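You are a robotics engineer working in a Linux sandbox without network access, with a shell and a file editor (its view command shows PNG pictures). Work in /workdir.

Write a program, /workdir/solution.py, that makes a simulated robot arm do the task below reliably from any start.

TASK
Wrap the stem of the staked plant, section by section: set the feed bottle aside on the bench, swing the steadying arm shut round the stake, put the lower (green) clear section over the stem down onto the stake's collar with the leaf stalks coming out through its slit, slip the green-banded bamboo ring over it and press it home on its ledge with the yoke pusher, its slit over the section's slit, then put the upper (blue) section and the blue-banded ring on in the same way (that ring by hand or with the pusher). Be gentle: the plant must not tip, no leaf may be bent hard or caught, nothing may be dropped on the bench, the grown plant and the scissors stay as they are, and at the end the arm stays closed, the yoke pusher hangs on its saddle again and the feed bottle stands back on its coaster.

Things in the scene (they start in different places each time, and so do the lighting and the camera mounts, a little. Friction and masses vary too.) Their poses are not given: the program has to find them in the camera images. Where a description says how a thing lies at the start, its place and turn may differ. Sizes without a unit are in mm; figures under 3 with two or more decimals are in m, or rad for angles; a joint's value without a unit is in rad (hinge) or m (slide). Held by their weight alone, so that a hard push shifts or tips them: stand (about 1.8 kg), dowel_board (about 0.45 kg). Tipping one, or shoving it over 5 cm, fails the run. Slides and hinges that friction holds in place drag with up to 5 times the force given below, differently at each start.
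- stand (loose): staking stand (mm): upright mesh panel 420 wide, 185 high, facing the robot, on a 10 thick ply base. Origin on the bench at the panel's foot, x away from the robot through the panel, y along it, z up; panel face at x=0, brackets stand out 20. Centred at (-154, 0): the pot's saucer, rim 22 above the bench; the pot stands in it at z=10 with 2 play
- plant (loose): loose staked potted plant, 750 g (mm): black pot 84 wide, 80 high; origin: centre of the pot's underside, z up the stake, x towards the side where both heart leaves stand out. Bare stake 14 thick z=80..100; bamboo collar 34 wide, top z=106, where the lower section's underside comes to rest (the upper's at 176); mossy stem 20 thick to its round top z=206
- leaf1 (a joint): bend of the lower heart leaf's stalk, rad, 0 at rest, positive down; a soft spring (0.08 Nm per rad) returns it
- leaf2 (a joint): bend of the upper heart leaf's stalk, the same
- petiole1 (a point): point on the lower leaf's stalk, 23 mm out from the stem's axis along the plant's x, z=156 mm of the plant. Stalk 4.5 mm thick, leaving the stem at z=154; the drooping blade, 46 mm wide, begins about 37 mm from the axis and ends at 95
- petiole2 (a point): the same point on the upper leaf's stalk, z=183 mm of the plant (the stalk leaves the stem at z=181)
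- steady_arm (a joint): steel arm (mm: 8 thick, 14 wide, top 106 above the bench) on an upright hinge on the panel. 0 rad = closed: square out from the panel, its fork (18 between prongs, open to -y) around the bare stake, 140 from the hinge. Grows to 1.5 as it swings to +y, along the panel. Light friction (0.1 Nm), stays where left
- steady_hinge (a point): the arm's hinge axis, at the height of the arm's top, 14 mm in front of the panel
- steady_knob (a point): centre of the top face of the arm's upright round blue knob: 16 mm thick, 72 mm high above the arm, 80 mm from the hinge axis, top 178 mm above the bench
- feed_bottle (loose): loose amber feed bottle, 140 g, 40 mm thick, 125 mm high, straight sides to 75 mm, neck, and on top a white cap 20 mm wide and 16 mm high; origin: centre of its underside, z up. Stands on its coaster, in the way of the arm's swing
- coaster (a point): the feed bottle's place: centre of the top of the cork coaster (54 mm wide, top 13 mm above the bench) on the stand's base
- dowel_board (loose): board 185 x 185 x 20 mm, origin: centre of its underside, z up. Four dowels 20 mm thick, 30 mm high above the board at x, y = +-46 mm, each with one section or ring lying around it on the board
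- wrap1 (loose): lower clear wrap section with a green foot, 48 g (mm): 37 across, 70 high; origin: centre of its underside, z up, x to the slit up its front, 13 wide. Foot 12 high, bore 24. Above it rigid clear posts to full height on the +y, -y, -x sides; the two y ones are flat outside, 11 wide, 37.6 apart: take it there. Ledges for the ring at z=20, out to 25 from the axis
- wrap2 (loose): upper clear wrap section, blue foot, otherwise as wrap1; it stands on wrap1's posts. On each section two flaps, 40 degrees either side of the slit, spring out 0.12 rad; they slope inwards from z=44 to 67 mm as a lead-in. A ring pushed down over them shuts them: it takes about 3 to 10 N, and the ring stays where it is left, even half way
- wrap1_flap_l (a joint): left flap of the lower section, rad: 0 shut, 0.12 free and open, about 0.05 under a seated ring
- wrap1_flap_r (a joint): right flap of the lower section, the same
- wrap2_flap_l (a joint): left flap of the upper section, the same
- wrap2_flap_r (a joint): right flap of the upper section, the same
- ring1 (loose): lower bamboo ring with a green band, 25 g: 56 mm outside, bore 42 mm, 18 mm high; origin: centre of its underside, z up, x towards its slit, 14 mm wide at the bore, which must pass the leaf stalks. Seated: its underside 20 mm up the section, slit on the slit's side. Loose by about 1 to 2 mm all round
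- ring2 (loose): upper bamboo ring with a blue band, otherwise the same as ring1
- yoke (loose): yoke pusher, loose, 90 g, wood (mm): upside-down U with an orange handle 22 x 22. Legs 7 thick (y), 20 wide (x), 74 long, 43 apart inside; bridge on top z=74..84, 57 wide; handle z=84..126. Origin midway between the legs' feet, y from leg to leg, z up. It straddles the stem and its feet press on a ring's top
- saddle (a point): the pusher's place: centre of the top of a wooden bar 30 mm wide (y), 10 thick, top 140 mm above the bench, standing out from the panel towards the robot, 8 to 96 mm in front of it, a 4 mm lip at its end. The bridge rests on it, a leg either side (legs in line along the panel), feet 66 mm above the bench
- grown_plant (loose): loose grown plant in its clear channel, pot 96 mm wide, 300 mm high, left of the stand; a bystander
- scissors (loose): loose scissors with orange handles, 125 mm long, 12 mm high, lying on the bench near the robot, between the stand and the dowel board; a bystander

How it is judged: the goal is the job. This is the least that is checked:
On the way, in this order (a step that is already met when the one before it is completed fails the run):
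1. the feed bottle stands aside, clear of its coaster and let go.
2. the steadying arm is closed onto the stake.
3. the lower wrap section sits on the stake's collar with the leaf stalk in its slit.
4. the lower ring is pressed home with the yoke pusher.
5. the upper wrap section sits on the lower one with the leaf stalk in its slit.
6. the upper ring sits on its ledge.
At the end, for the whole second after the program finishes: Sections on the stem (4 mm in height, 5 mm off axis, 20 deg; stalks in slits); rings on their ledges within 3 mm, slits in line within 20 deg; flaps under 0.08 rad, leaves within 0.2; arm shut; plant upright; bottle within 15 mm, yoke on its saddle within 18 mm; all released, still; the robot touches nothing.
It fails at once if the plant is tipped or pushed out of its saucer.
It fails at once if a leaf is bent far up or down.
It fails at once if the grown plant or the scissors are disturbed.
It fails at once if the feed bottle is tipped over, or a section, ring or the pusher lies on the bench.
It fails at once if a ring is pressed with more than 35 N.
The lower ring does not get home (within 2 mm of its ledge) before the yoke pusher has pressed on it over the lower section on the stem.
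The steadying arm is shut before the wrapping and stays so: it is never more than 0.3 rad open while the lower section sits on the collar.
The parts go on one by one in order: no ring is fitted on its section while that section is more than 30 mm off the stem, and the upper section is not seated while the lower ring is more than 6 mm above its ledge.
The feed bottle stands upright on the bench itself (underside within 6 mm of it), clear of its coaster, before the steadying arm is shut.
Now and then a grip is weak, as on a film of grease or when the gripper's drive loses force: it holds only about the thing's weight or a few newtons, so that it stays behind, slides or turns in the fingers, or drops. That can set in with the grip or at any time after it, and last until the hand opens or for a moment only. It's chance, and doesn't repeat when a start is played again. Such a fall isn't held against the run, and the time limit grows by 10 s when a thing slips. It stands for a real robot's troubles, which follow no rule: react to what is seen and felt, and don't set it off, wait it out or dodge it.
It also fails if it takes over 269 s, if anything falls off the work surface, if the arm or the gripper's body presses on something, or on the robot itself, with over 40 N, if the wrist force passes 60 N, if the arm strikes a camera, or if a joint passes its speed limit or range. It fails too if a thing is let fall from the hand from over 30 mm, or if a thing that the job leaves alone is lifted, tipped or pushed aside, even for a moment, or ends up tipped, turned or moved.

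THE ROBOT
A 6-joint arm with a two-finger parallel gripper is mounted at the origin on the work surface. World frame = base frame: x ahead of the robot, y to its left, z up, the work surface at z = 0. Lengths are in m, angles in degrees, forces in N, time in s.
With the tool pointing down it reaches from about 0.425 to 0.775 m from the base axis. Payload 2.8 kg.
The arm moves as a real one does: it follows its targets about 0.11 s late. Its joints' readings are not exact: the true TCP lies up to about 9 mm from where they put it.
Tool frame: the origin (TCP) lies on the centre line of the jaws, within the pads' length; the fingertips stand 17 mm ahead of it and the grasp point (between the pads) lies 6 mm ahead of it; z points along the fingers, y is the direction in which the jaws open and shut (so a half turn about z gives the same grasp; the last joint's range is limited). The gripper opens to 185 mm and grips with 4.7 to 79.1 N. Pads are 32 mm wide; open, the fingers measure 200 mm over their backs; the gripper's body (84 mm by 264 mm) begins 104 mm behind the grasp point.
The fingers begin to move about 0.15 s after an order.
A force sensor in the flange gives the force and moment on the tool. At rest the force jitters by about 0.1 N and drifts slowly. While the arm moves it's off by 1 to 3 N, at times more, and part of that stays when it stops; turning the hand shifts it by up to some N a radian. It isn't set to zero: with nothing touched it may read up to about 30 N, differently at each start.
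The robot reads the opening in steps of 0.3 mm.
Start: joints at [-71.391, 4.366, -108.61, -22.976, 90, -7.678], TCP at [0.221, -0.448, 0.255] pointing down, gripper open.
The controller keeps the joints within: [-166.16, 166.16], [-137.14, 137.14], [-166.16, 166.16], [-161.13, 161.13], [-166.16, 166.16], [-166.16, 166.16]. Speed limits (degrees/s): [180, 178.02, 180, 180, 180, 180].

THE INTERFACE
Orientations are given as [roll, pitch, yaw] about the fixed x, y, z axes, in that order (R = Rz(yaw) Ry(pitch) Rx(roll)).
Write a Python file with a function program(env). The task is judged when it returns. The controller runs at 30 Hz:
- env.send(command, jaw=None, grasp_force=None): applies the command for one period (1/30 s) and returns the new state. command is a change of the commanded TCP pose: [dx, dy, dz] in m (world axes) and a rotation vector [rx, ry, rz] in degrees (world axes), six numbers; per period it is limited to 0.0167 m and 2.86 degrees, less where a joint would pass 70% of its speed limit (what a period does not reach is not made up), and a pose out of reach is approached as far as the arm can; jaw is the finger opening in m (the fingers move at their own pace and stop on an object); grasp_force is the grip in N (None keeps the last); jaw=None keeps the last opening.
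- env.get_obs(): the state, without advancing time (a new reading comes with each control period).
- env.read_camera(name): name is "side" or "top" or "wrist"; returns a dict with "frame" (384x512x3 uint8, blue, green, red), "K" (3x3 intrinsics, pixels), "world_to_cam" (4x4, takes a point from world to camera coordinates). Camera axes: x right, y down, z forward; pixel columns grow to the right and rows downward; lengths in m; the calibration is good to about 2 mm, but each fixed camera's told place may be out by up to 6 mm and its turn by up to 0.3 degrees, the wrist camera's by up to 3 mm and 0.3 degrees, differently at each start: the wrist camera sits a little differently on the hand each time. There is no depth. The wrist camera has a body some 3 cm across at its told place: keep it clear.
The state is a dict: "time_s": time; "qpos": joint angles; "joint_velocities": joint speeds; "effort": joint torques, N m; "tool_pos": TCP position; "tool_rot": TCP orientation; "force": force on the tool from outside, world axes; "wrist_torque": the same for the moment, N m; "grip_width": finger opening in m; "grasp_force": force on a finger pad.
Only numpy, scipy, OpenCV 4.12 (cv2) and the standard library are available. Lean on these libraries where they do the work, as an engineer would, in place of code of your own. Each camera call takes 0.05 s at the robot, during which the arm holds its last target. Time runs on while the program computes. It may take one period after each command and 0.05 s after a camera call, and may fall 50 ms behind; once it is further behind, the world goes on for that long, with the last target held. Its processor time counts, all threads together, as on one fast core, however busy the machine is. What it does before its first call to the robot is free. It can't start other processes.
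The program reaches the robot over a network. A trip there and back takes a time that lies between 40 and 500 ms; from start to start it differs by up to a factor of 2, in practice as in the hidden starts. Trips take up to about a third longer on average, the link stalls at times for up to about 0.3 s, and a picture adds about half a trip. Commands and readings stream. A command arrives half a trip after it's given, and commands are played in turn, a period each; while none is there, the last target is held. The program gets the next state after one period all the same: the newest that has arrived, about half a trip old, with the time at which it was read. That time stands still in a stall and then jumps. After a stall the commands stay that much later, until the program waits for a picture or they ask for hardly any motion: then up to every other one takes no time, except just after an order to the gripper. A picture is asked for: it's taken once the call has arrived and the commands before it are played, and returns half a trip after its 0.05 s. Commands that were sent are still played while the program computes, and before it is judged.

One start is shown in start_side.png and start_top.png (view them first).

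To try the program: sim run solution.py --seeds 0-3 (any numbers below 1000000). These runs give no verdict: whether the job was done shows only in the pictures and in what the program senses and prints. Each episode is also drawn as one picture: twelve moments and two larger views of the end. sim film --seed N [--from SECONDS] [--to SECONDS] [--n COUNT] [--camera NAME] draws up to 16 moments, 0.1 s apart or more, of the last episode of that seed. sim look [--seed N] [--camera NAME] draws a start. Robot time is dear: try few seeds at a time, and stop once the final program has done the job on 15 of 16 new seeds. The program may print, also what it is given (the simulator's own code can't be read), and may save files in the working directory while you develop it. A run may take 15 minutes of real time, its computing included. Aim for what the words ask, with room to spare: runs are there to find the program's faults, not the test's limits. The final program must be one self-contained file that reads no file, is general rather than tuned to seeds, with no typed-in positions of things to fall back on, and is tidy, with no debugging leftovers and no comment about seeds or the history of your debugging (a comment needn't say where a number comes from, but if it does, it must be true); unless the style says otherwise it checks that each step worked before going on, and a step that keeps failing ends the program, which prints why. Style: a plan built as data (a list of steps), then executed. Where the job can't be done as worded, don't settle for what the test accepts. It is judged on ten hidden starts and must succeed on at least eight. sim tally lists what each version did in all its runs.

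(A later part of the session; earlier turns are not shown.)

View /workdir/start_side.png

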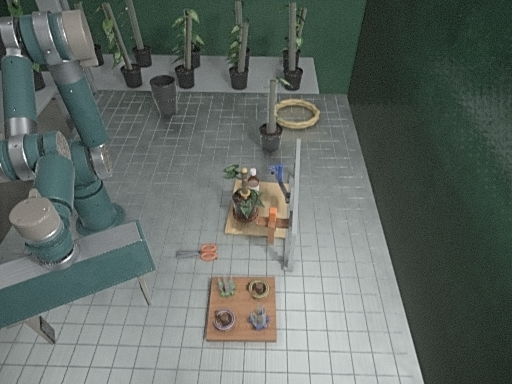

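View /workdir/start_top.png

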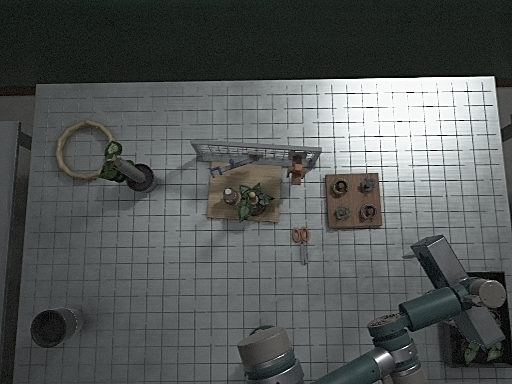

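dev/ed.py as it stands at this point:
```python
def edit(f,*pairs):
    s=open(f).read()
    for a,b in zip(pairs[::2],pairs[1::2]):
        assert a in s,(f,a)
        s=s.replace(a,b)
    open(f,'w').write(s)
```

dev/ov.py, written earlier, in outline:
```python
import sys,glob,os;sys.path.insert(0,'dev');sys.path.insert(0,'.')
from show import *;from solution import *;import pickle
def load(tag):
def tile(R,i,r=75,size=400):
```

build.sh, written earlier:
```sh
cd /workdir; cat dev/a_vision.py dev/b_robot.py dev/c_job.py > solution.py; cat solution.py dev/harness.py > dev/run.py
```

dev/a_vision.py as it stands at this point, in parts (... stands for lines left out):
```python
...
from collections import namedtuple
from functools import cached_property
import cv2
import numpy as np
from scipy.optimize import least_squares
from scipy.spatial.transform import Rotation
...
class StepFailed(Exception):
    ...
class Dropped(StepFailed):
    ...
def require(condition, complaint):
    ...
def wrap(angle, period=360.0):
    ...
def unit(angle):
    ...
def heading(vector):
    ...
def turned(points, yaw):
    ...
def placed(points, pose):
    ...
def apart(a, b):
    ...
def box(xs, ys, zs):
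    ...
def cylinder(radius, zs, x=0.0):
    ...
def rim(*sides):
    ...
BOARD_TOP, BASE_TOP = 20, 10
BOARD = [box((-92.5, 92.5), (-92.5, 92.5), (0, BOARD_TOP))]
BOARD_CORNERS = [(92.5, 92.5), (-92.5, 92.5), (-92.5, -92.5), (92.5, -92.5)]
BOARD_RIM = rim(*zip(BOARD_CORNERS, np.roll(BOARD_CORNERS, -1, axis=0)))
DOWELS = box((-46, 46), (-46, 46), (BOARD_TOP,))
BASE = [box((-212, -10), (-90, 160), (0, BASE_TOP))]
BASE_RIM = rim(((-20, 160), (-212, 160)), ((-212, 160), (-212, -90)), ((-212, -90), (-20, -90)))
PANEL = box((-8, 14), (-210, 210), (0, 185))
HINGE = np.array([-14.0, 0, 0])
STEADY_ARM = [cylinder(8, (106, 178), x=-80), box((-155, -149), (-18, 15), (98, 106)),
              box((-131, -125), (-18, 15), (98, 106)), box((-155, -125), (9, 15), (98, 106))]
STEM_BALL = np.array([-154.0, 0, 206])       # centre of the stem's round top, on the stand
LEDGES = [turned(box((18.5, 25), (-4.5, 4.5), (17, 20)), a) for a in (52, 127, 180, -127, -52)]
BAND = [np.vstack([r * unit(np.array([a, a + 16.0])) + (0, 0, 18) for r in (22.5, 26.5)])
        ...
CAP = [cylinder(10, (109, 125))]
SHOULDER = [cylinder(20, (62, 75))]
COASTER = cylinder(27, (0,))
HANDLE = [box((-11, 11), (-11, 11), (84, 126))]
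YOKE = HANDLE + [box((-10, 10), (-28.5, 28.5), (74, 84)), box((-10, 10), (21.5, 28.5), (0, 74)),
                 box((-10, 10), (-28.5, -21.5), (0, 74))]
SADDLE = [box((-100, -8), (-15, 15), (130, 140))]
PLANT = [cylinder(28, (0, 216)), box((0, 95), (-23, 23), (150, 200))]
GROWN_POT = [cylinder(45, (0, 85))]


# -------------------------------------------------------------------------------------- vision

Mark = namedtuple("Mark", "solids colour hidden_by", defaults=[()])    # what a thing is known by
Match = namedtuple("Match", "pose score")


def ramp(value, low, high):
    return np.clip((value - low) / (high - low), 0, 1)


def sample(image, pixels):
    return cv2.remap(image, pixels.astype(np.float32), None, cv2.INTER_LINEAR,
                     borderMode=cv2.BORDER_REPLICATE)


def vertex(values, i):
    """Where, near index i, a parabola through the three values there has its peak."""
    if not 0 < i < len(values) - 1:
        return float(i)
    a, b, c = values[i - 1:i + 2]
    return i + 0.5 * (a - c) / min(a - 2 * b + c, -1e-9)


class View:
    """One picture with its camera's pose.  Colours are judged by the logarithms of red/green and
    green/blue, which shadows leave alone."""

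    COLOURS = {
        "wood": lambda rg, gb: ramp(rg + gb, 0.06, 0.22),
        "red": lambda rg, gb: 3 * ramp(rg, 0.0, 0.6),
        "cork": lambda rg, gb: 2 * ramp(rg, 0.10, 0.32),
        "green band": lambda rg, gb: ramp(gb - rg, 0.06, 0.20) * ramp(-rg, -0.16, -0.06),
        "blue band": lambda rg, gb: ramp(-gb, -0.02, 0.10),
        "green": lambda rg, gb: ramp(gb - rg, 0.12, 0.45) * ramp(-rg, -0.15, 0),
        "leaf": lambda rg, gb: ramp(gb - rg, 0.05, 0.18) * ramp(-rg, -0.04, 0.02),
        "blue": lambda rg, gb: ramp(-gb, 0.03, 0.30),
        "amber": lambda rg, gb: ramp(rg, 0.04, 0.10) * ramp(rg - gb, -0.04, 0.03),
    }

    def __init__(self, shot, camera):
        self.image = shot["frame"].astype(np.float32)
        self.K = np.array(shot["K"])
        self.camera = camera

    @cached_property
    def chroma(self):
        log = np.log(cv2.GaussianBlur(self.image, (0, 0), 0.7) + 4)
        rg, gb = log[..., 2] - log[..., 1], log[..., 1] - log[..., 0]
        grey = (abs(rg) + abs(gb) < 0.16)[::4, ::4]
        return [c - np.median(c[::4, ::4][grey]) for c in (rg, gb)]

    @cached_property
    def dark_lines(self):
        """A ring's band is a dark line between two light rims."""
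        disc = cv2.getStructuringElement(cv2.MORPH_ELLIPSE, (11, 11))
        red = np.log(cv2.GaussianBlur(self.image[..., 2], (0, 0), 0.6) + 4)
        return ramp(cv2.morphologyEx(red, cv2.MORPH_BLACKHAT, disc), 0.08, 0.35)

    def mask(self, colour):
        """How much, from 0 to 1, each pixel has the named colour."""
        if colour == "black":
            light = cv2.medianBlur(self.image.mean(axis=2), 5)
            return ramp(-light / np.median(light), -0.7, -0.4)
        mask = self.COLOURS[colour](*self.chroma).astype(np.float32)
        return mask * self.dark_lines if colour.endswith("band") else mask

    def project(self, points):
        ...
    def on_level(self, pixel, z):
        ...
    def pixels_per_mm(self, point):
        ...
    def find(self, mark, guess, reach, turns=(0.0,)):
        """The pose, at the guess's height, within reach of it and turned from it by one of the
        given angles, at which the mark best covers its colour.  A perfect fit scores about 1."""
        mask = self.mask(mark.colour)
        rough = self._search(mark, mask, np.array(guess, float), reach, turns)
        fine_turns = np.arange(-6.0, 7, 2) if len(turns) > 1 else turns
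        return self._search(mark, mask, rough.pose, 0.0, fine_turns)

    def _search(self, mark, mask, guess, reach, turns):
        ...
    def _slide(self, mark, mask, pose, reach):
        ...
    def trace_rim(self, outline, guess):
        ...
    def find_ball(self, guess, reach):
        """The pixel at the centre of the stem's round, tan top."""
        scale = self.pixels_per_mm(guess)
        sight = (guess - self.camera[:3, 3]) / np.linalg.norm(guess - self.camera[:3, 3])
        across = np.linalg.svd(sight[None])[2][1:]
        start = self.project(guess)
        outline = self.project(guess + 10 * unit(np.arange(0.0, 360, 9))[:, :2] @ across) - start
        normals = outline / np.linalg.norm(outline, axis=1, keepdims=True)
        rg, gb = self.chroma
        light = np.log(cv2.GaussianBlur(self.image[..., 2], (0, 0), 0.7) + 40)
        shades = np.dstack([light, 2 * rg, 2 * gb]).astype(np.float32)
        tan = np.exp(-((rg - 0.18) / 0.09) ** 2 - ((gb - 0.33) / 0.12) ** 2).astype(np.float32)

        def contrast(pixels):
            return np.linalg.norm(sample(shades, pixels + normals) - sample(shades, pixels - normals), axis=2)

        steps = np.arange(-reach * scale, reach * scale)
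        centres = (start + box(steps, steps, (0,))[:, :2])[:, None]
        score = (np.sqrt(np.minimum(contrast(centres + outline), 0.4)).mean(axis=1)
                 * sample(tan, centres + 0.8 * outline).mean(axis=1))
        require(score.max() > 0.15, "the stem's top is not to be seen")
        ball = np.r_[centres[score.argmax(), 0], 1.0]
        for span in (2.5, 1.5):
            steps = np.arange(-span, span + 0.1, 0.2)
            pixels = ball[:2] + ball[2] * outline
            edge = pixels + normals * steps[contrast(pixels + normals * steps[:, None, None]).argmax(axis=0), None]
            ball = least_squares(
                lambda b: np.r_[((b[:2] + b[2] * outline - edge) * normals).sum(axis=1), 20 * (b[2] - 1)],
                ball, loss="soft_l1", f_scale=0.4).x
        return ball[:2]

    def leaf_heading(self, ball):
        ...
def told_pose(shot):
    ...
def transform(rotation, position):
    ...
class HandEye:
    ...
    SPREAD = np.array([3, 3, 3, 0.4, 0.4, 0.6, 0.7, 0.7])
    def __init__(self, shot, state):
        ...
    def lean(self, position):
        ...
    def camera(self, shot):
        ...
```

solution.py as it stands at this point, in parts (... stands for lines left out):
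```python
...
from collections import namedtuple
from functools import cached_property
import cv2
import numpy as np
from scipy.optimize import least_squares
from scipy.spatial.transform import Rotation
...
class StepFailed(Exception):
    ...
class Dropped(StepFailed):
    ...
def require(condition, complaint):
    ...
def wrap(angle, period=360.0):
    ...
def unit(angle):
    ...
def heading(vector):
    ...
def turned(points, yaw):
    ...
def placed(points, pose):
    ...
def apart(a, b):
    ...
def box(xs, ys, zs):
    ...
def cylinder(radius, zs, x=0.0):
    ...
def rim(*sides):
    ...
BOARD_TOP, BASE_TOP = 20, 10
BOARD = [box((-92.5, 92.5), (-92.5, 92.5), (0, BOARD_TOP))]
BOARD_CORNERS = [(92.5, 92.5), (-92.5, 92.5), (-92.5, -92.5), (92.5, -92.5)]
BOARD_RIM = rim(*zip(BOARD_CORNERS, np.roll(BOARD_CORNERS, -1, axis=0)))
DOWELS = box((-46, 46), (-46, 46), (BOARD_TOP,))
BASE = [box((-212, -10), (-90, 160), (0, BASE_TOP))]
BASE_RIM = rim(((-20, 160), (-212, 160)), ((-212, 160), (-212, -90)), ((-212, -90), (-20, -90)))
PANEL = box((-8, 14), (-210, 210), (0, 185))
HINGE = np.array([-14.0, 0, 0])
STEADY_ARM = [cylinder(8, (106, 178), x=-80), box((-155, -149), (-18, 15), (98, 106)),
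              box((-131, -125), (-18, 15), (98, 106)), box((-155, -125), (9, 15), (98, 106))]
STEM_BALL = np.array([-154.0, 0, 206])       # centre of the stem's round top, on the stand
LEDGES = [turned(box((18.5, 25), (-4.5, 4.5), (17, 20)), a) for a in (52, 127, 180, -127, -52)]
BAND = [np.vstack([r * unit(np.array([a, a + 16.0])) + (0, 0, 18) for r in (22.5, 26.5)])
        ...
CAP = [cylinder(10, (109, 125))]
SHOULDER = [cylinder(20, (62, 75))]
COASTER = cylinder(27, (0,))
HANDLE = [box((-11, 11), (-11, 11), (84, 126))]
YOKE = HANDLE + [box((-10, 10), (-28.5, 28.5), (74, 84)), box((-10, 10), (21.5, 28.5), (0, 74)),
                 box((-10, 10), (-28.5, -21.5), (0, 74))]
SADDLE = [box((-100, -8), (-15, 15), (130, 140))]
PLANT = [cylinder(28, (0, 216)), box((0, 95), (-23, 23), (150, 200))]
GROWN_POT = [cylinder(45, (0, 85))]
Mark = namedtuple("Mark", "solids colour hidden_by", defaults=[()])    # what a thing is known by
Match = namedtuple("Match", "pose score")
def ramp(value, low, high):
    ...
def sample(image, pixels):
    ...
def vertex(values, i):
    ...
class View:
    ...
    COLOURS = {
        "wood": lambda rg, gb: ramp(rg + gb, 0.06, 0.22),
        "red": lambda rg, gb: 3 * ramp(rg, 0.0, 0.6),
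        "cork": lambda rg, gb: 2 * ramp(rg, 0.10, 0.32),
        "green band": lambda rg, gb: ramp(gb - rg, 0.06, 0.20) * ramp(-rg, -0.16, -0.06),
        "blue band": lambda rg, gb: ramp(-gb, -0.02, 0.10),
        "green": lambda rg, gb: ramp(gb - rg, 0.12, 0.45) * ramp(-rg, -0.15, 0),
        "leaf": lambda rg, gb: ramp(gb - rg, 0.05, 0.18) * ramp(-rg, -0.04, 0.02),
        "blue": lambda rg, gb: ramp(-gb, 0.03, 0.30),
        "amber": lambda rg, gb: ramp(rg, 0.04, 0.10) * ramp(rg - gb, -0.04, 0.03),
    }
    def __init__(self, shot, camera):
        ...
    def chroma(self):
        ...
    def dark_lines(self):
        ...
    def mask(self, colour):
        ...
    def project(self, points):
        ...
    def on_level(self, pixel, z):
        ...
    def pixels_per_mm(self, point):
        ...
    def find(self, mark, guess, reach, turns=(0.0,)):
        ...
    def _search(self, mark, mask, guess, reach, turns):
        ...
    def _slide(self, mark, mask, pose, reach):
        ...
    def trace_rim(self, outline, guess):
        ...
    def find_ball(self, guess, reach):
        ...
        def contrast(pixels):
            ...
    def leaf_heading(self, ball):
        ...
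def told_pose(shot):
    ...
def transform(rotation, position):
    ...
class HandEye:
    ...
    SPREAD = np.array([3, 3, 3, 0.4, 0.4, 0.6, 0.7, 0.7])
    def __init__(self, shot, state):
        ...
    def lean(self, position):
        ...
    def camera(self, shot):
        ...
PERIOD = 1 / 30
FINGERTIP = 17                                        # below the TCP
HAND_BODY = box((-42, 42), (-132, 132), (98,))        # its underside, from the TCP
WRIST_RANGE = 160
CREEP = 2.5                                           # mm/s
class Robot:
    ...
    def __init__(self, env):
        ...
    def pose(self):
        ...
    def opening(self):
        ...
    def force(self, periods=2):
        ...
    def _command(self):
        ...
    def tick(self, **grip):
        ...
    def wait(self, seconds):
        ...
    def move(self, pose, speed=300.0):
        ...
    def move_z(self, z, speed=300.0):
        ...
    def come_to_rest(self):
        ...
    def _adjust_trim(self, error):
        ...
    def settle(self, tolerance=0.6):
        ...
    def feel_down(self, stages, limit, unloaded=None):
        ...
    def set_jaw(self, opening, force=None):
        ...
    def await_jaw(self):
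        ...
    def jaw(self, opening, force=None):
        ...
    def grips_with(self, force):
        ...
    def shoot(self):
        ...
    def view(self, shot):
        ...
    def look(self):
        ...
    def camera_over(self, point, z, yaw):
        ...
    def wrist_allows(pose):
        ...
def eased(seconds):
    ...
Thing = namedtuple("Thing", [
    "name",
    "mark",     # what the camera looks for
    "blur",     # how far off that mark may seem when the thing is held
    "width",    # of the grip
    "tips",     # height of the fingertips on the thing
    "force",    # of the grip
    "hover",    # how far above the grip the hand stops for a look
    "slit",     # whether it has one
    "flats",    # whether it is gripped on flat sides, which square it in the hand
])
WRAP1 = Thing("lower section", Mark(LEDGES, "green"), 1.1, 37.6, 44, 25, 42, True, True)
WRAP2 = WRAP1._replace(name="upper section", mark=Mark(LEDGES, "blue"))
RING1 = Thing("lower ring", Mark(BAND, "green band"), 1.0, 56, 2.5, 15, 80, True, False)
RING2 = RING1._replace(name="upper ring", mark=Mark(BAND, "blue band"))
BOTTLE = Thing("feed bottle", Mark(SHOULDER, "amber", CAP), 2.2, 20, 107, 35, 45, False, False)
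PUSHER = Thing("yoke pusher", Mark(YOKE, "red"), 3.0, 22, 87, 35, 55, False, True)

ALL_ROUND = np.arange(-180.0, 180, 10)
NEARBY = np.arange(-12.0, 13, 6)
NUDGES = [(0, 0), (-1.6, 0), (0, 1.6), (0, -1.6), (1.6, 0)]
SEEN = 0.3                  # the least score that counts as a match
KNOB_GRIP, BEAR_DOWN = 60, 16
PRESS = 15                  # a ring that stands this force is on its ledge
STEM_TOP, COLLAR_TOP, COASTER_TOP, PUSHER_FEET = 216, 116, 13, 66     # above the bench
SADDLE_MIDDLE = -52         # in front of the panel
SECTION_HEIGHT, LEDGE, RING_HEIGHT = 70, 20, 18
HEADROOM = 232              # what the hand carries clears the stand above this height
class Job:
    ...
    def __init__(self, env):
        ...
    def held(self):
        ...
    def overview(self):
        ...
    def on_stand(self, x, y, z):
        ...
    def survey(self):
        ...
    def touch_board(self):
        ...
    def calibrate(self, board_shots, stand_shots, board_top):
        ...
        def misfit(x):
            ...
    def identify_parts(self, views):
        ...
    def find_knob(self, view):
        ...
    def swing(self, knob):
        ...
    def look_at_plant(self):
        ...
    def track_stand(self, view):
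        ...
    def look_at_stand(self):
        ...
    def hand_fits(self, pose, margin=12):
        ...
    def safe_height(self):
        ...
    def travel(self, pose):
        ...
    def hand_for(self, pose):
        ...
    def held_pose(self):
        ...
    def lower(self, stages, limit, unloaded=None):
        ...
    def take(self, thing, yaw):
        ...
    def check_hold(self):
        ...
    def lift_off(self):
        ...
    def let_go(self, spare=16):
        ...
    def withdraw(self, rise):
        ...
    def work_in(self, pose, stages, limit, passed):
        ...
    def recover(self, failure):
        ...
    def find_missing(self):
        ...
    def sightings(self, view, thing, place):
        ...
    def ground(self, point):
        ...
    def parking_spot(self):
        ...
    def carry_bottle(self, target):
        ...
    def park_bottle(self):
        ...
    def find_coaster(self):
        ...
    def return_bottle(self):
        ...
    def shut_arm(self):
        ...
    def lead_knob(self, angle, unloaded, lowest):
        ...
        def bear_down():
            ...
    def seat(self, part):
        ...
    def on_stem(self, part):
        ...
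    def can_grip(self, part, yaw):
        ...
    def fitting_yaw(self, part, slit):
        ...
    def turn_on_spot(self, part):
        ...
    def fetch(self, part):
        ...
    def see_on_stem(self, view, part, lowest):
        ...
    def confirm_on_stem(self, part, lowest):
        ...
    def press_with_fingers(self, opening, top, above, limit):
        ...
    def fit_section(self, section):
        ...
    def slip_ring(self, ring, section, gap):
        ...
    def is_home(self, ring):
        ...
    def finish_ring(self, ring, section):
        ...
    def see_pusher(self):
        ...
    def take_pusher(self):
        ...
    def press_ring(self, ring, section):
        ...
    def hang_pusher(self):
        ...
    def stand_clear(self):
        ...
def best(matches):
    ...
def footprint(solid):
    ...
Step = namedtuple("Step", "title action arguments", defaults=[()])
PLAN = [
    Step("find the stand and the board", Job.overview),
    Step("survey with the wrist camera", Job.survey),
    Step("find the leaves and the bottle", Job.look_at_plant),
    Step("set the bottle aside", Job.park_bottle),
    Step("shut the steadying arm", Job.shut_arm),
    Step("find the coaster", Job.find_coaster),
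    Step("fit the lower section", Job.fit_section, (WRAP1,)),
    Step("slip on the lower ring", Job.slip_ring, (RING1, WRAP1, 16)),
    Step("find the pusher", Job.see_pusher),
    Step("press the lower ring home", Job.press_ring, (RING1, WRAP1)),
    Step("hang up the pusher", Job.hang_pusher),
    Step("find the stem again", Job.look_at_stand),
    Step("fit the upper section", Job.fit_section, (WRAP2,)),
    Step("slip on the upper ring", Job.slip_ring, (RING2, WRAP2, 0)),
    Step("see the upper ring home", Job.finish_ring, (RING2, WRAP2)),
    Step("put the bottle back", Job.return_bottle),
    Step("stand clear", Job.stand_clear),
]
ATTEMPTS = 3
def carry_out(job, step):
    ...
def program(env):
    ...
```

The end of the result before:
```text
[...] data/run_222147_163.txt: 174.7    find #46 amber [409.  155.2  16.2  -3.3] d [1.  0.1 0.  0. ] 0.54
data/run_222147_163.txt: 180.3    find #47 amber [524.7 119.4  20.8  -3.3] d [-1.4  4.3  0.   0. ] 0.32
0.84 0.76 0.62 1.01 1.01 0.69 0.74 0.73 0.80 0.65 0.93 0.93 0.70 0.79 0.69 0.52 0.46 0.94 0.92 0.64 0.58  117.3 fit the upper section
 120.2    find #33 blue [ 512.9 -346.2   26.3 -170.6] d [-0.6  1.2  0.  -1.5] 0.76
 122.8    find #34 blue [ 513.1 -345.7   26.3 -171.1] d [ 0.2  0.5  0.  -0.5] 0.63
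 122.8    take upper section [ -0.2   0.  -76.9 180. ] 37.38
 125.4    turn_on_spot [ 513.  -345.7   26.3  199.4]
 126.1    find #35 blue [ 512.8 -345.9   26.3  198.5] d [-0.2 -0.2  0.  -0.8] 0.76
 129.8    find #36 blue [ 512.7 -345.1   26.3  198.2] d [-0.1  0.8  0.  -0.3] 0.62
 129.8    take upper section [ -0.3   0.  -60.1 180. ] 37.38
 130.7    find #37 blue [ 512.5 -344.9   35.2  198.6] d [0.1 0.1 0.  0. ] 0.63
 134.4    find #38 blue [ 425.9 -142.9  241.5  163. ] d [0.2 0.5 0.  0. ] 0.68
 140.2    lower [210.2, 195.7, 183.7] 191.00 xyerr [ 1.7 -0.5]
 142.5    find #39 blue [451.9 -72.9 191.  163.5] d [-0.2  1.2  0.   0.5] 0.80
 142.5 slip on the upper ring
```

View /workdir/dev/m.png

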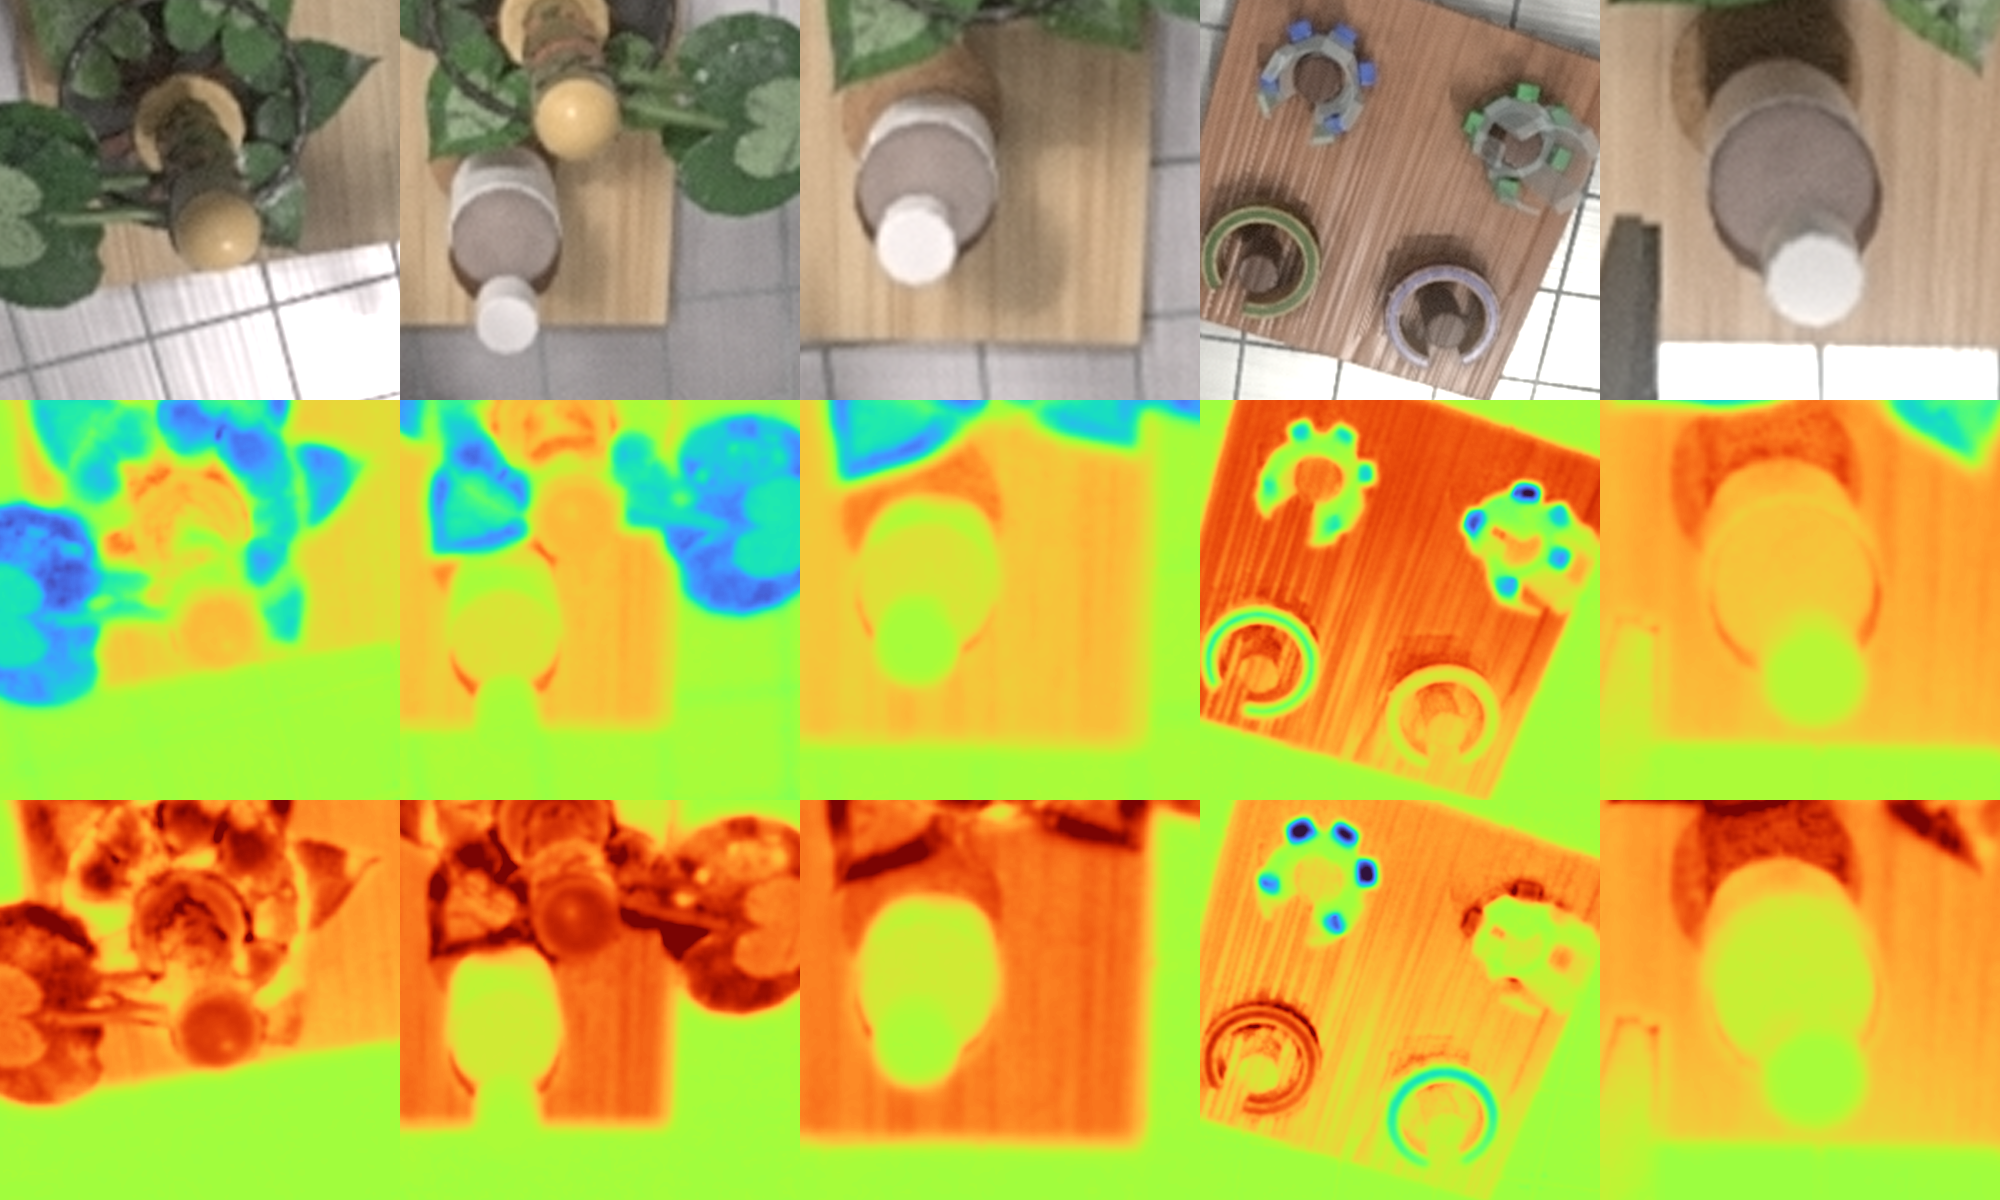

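```bash
cd /workdir; python3 - <<'E'
import sys;sys.path.insert(0,'dev')
from ed import edit
s=open('dev/a_vision.py').read()
a=s.index('    @cached_property\n    def dark_lines');b=s.index('    def mask(self')
s=s[:a]+'''    @cached_property
    def shades(self):
        light = np.log(cv2.GaussianBlur(self.image[..., 2], (0, 0), 0.7) + 40)
        return np.dstack([light, 2 * self.chroma[0], 2 * self.chroma[1]]).astype(np.float32)

    def contrast(self, pixels, normals):
        """How much brightness and colour change across these pixels."""
        return np.linalg.norm(sample(self.shades, pixels + normals) - sample(self.shades, pixels - normals), axis=2)

'''+s[b:]
a=s.index('        light = np.log(cv2.GaussianBlur(self.image[..., 2], (0, 0), 0.7) + 40)\n        shades');b=s.index('        ball = np.r_[centres')
s=s[:a]+'''        tan = np.exp(-((rg - 0.17) / 0.11) ** 2 - ((gb - 0.32) / 0.17) ** 2).astype(np.float32)
        steps = np.arange(-reach * scale, reach * scale)
        centres = (start + box(steps, steps, (0,))[:, :2])[:, None]
        score = (np.sqrt(np.minimum(self.contrast(centres + outline, normals), 0.4)).mean(axis=1)
                 * sample(tan, centres + 0.8 * outline).mean(axis=1))
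        require(score.max() > 0.15, "the stem's top is not to be seen")
'''+s[b:]
open('dev/a_vision.py','w').write(s)
edit('dev/a_vision.py','''            edge = pixels + normals * steps[contrast(pixels + normals * steps[:, None, None]).argmax(axis=0), None]
''','''            sharpest = self.contrast(pixels + normals * steps[:, None, None], normals).argmax(axis=0)
            edge = pixels + normals * steps[sharpest, None]
''','''        mask = self.COLOURS[colour](*self.chroma).astype(np.float32)
        return mask * self.dark_lines if colour.endswith("band") else mask
''','''        return self.COLOURS[colour](*self.chroma).astype(np.float32)
''','ramp(gb - rg, 0.06, 0.20) * ramp(-rg, -0.16, -0.06)','ramp(ridges(-rg), 0.02, 0.13) * ramp(gb - rg, 0.02, 0.12)','ramp(-gb, -0.02, 0.10)','ramp(ridges(-gb), 0.04, 0.22) * ramp(-gb, -0.06, 0.06)',
'ramp(rg, 0.04, 0.10) * ramp(rg - gb, -0.04, 0.03)','ramp(rg, 0.025, 0.07) * ramp(0.5 * rg - gb, -0.07, -0.02)',
'''def sample(''','''def ridges(channel):
    """How far thin lines stand out from what lies to both sides of them."""
    return cv2.morphologyEx(channel, cv2.MORPH_TOPHAT, cv2.getStructuringElement(cv2.MORPH_ELLIPSE, (13, 13)))


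def sample(''',
'''Mark = namedtuple("Mark", "solids colour hidden_by", defaults=[()])    # what a thing is known by
''','''# What a thing is known by: solids of one colour, solids that hide part of them, and level round
# edges given as (radius, height).
Mark = namedtuple("Mark", "solids colour hidden_by circles", defaults=[(), ()])
''',
'''        return self._search(mark, mask, rough.pose, 0.0, fine_turns)
''','''        match = self._search(mark, mask, rough.pose, 0.0, fine_turns)
        return self._snap(mark.circles, match) if mark.circles else match

    def _snap(self, circles, match):
        """Shift a match to where the round edges show best."""
        steps = np.arange(-6, 6.1, 0.4)
        shifts = box(steps, steps, (0,))
        outward = unit(np.arange(0.0, 360, 9))
        clarity = 0
        for radius, z in circles:
            points = match.pose[:3] + radius * outward + (0, 0, z)
            normals = self.project(points + outward) - self.project(points)
            normals /= np.linalg.norm(normals, axis=1, keepdims=True)
            contrast = self.contrast(self.project(points + shifts[:, None]), normals)
            clarity += np.sqrt(ramp(contrast, 0.03, 0.4)).mean(axis=1) / len(circles)
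        return Match(match.pose + np.r_[shifts[clarity.argmax()], 0], np.sqrt(max(match.score, 0) * clarity.max()))
''')
edit('dev/c_job.py','Mark(SHOULDER, "amber", CAP)','Mark(SHOULDER, "amber", CAP, [(10, 125), (20, 75)])')
E
sh dev/build.sh; cat > dev/reg.py <<'E'
import sys;sys.path.insert(0,'dev')
from ov import *
import solution
M={'green band':RING1.mark,'blue band':RING2.mark,'amber':BOTTLE.mark,'green':WRAP1.mark,'blue':WRAP2.mark,'red':PUSHER.mark}
tiles=[]
for f in sorted(glob.glob('data/run_22[1-9]*.pkl')):
    R=pickle.load(open(f,'rb'));print(f)
    for col in sys.argv[1:]:
        F={}
        for x in R['finds']:
            if x[2]==col and len(x[1])==len(M[col].solids) and x[0]>1 and(x[0] not in F or x[5]>F[x[0]][5]):F[x[0]]=x
        out=[]
        for i,x in F.items():
            c=R['shots'][i];m=View(c,c['cam']).find(M[col],x[4],10,NEARBY if col!='amber' else (0.,));d=m.pose-x[4]
            out.append('#%d %.2f>%.2f(%.1f,%.1f,%.0f)'%(i,x[5],m.score,d[0],d[1],d[3]))
            if col=='amber' and ('221672' in f or '222147' in f or '221282' in f): R['finds'].append((i,[cylinder(10,(125,)),cylinder(20,(75,))],'x',x[3],m.pose,m.score));tiles.append(tile(R,i,50,300))
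        print('  ',col,' '.join(out))
if tiles:grid(tiles,7)
E
python3 dev/reg.py 'green band' 'blue band' amber; python3 -c "
import sys;sys.path.insert(0,'dev')
from ov import *
R=load('221672');print(R['finds'][0][4])
for i in(5,6,7):
    c=R['shots'][i];v=View(c,told_pose(c));S=R['finds'][0][4];b=v.trace_rim(BASE_RIM,S+(0,0,15,0))[0];print(b)
    try: print(v.find_ball(placed(STEM_BALL-(0,0,10),b),6))
    except Exception as e: print(e)
"
```

View /workdir/dev/m.png

```text
data/run_221003_581.pkl
   green band #3 0.88>0.67(1.2,-1.4,-5) #2 0.81>0.59(0.0,2.5,6) #4 0.81>0.66(2.1,-0.0,-9)
   blue band #3 0.95>1.01(0.0,0.0,-0) #2 0.98>1.01(-0.0,0.1,-0) #4 1.02>0.95(0.0,-0.0,-1)
   amber #9 0.71>0.63(-0.2,0.9,0) #10 0.64>0.56(0.4,-0.2,0) #11 0.58>0.48(0.0,-0.7,0) #12 0.96>0.66(0.9,-2.1,0)
data/run_221006_4.pkl
   green band #3 0.94>0.69(-0.7,-0.4,-1) #2 0.49>0.89(-0.1,0.2,14) #4 0.95>0.72(-0.4,-0.4,-0)
   blue band #3 1.00>0.99(-0.0,0.1,1) #2 0.96>0.99(-0.1,0.1,-1) #4 0.97>0.99(0.0,0.0,-1)
   amber #9 0.67>0.62(-0.3,1.3,0) #10 0.61>0.55(-0.4,1.2,0) #11 0.53>0.43(-0.6,-1.5,0) #12 0.92>0.62(0.5,-2.7,0)
data/run_221268_77.pkl
   green band #3 0.84>0.60(-1.5,1.4,5) #2 0.51>0.69(-1.5,1.2,7) #4 0.87>0.57(-1.9,1.4,5) #22 0.83>0.61(-1.8,1.5,5) #23 0.98>0.88(0.1,0.2,0) #24 0.96>0.89(0.1,0.2,-0) #25 1.01>1.04(-0.1,0.0,-0) #26 0.85>0.87(0.1,0.1,-2)
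   blue band #3 1.01>0.97(-0.1,0.0,1) #2 1.02>0.93(-0.0,0.1,0) #4 0.97>0.98(-0.0,-0.1,-1) #37 1.00>0.94(-0.0,0.0,0) #38 1.00>0.95(0.0,-0.0,-0) #39 0.98>0.94(-0.1,0.0,-0) #40 0.97>0.96(-0.0,0.1,-0) #41 0.88>0.93(-0.1,0.2,2)
   amber #9 0.61>0.63(1.3,2.3,0) #10 0.48>0.61(-0.2,3.4,0) #11 0.38>0.50(-2.1,3.0,0) #12 0.70>0.64(-0.2,0.2,0) #42 0.67>0.63(-0.5,0.2,0) #43 0.53>0.51(-1.3,0.2,0) #44 0.48>0.58(-0.4,2.9,0)
data/run_221282_172.pkl
   green band #3 0.89>0.60(1.1,-1.5,-4) #2 0.84>0.62(1.0,-1.5,-4) #4 0.65>0.64(0.6,-1.1,-5) #22 0.87>0.61(1.3,-1.1,-3) #23 1.00>0.75(0.2,0.1,-0) #24 0.97>0.77(0.2,0.1,0) #25 1.01>0.95(-0.0,0.1,0) #26 0.84>0.91(0.0,0.3,1)
   blue band #3 0.97>0.89(-0.1,0.2,-0) #2 0.97>0.87(-0.1,0.1,-0) #4 0.91>0.93(0.0,0.1,-0) #37 0.98>0.86(-0.0,0.1,1) #38 1.00>0.95(0.0,0.1,-0) #39 0.98>0.94(-0.1,0.1,0) #40 1.01>0.96(-0.0,0.1,-0) #41 0.92>0.91(-0.1,0.2,1)
   amber #9 0.51>0.64(0.3,0.7,0) #10 0.53>0.58(0.2,0.5,0) #11 0.42>0.54(-0.4,0.3,0) #12 0.64>0.71(-0.1,-0.2,0) #42 0.64>0.70(-0.0,-0.7,0) #43 0.46>0.55(-0.7,-3.2,0) #44 0.64>0.71(-0.5,-0.7,0) #45 0.47>0.55(0.0,-1.9,0) #46 0.52>0.57(0.3,0.3,0)
data/run_221672_277.pkl
   green band #17 0.85>0.58(-0.1,2.7,5) #16 0.93>0.61(1.1,1.7,3) #18 0.64>0.61(0.8,-2.0,-4)
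   blue band #17 0.91>0.98(0.2,-0.0,1) #16 0.92>0.98(0.0,-0.1,-0) #18 0.14>0.78(0.4,0.3,-18)
   amber #23 0.35>0.61(-0.5,-1.6,0) #24 0.33>0.59(-0.5,-1.8,0) #25 0.34>0.60(-0.5,-2.0,0)
data/run_221861_165.pkl
   green band 
   blue band #3 0.12>0.16(-2.5,-4.8,10) #2 0.33>0.27(-0.5,0.3,7) #4 0.17>0.16(-1.5,1.0,-6) #10 0.14>0.17(-2.0,-5.0,18) #9 0.31>0.24(-0.3,0.1,6) #11 0.16>0.18(-1.9,1.5,-7) #17 0.13>0.16(-2.3,-5.1,14) #16 0.33>0.24(-0.4,0.0,11) #18 0.16>0.17(-2.0,1.5,-4)
   amber 
data/run_222147_163.pkl
   green band #3 0.81>0.65(1.2,-1.5,-4) #2 0.83>0.65(-1.4,1.1,3) #4 0.79>0.66(0.5,-1.0,-4) #25 0.87>0.66(0.8,-0.9,-4) #26 1.00>0.85(0.1,0.2,0) #27 1.00>0.88(0.1,0.1,0) #28 1.06>0.99(-0.1,0.0,-1) #29 0.89>0.78(0.1,0.1,4)
   blue band #3 0.92>1.02(0.0,-0.0,2) #2 0.98>0.98(-0.1,-0.0,-0) #4 0.90>1.02(-0.1,-0.0,-1) #40 1.01>0.97(-0.0,0.0,-1) #41 1.01>0.98(0.0,0.0,-0) #42 0.98>0.96(-0.0,0.0,-0) #43 1.05>1.05(-0.0,-0.0,-3) #44 0.93>0.92(0.0,0.1,1)
   amber #9 0.38>0.60(1.2,7.6,0) #10 0.30>0.55(0.6,-3.3,0) #11 0.61>0.74(-0.7,0.3,0) #12 0.31>0.57(1.0,-4.5,0) #13 0.23>0.47(-0.9,-2.2,0) #14 0.74>0.65(0.5,-1.8,0) #45 0.74>0.65(0.1,-0.3,0) #46 0.54>0.46(-0.0,-1.4,0) #47 0.32>0.58(1.2,-4.2,0)
data/run_222154_4.pkl
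   green band #3 0.94>0.69(-0.6,-0.3,0) #2 0.49>0.90(-0.1,0.2,15) #4 0.95>0.72(-0.3,-0.4,-1) #24 0.99>0.75(-0.4,0.0,-0) #25 1.03>0.86(-0.0,-0.0,0) #26 1.03>0.87(-0.1,-0.0,0) #27 1.03>0.96(-0.1,-0.0,-0) #28 0.87>0.75(-0.0,0.2,-0)
   blue band #3 1.01>0.99(-0.0,0.1,1) #2 0.96>0.99(-0.1,0.1,-0) #4 0.96>0.99(0.1,0.0,-1) #39 1.02>1.00(0.0,0.0,0) #40 1.03>0.99(0.0,-0.0,0) #41 1.02>0.98(0.0,-0.0,0) #42 1.01>1.00(-0.1,-0.0,0) #43 0.86>0.87(-0.1,0.0,1)
   amber #9 0.66>0.61(-0.2,0.9,0) #10 0.63>0.56(-0.3,0.4,0) #11 0.53>0.44(-0.1,-0.7,0) #12 0.88>0.65(0.9,-2.0,0) #44 0.89>0.64(0.5,-1.9,0) #45 0.61>0.48(0.4,-3.3,0) #46 0.63>0.55(0.4,-0.8,0)
data/run_222156_581.pkl
   green band #3 0.88>0.66(1.1,-1.5,-6) #2 0.81>0.59(0.5,-2.2,-3) #4 0.81>0.66(2.0,-0.1,-10) #26 0.99>0.63(-1.0,1.4,3) #27 0.98>0.87(0.2,0.2,-1) #28 0.95>0.89(0.2,0.1,0) #29 1.00>0.97(0.0,0.0,-1) #30 0.75>0.81(0.2,0.2,0)
   blue band #3 0.95>1.00(0.0,0.1,0) #2 0.98>1.01(-0.0,0.1,-0) #4 1.02>0.95(0.0,-0.0,-1) #41 1.03>0.98(-0.0,0.0,0) #42 1.04>1.00(0.0,0.0,-0) #43 1.02>0.99(0.0,0.0,-0) #44 1.03>1.02(0.1,0.0,-1) #45 0.85>0.89(0.0,0.1,2)
   amber #9 0.63>0.60(0.2,0.1,0) #10 0.69>0.57(0.5,-0.0,0) #11 0.61>0.49(-0.0,-5.5,0) #12 0.97>0.69(0.5,-0.5,0) #46 0.97>0.69(0.6,-0.6,0) #47 0.70>0.55(0.6,-2.8,0) #48 0.66>0.58(0.4,0.1,0)
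data/run_222472_326.pkl
   green band #3 0.22>0.59(-0.8,-1.0,18) #2 0.36>0.63(-2.0,-0.0,1) #4 0.63>0.57(-2.0,-1.3,-5) #23 0.78>0.59(-2.2,-1.0,-3) #24 0.96>0.78(-0.1,-0.2,-1) #25 0.91>0.78(-0.2,-0.3,-1) #26 0.81>1.02(0.0,-0.1,-2) #27 0.74>0.87(-0.0,-0.0,-3)
   blue band #3 0.54>1.01(-0.3,-0.3,-0) #2 0.94>0.96(-0.2,0.0,0) #4 0.96>0.96(-0.2,0.0,-1) #40 0.81>1.00(-0.3,0.0,1) #41 0.63>0.98(-0.4,0.2,9) #42 0.64>0.96(-0.4,0.2,8) #43 0.82>0.97(-0.2,-0.1,9) #44 0.83>0.89(-0.1,-0.1,3)
   amber #9 0.84>0.60(-0.5,-1.1,0) #10 0.76>0.54(0.6,-1.9,0) #11 0.62>0.47(-1.0,-1.8,0) #12 1.01>0.68(1.2,-2.6,0) #45 1.01>0.69(0.8,-1.7,0) #46 0.69>0.55(0.2,-1.2,0) #47 0.74>0.54(0.7,-1.7,0)
data/run_222658_454.pkl
   green band #3 0.67>0.65(-1.7,0.6,-3) #2 0.85>0.63(-1.7,0.3,-4) #4 0.59>0.66(-1.5,0.8,-6) #23 0.88>0.64(-1.1,0.9,-1) #24 0.86>0.83(0.1,0.2,0) #25 0.85>0.84(-0.1,0.3,0) #26 0.97>1.02(-0.1,0.0,-0) #27 0.85>0.88(0.1,0.3,1)
   blue band #3 0.95>0.94(-0.1,0.1,0) #2 0.54>0.87(-0.1,0.4,6) #4 0.97>0.94(-0.1,0.0,-0) #38 0.98>0.95(-0.0,0.0,0) #39 1.02>0.97(-0.1,0.0,-0) #40 1.01>0.96(-0.1,0.0,-0) #41 1.01>1.02(-0.0,0.0,0) #42 0.90>0.92(-0.0,0.1,-1)
   amber #9 0.73>0.61(-0.3,-0.2,0) #10 0.80>0.58(0.0,-0.5,0) #11 0.65>0.55(-1.1,0.5,0) #12 0.93>0.68(0.4,-0.9,0) #43 0.93>0.69(0.4,-0.9,0) #44 0.70>0.56(-1.2,-1.0,0) #45 0.79>0.56(-0.1,-0.6,0)
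data/run_222670_231.pkl
   green band #3 0.69>0.60(2.4,-1.1,-3) #2 0.78>0.57(0.5,2.5,5) #4 0.61>0.63(2.7,0.4,-3) #23 0.89>0.59(0.1,2.4,4) #24 0.98>0.79(0.3,0.0,-0) #25 0.97>0.83(0.2,-0.1,0) #26 1.00>0.99(0.2,0.2,1) #27 0.80>0.90(0.0,0.1,3)
   blue band #3 0.80>0.94(-0.0,-0.1,-1) #2 0.95>0.90(0.1,0.0,-0) #4 0.87>0.97(-0.0,0.1,-1) #38 0.81>0.92(0.0,0.1,-1) #39 0.95>0.96(0.2,0.2,0) #40 0.94>0.96(0.2,0.1,0) #41 0.97>0.96(0.1,0.1,1) #42 0.87>0.89(0.1,0.1,0)
   amber #9 0.69>0.60(0.7,3.7,0) #10 0.52>0.53(-0.8,2.7,0) #11 0.46>0.49(-0.9,-5.1,0) #12 0.94>0.66(0.7,-2.5,0) #43 0.92>0.65(0.7,-2.2,0) #44 0.64>0.52(0.2,-2.6,0) #45 0.58>0.57(-0.1,-1.6,0)
[645.1 179.9   0.   -6.8]
[649.1 180.7  17.9  -7.1]
[289.9 214.6]
[651.3 183.4  19.1  -7. ]
[284.  210.1]
[654.  181.3  19.8  -6.9]
[277.4 215.3]
```

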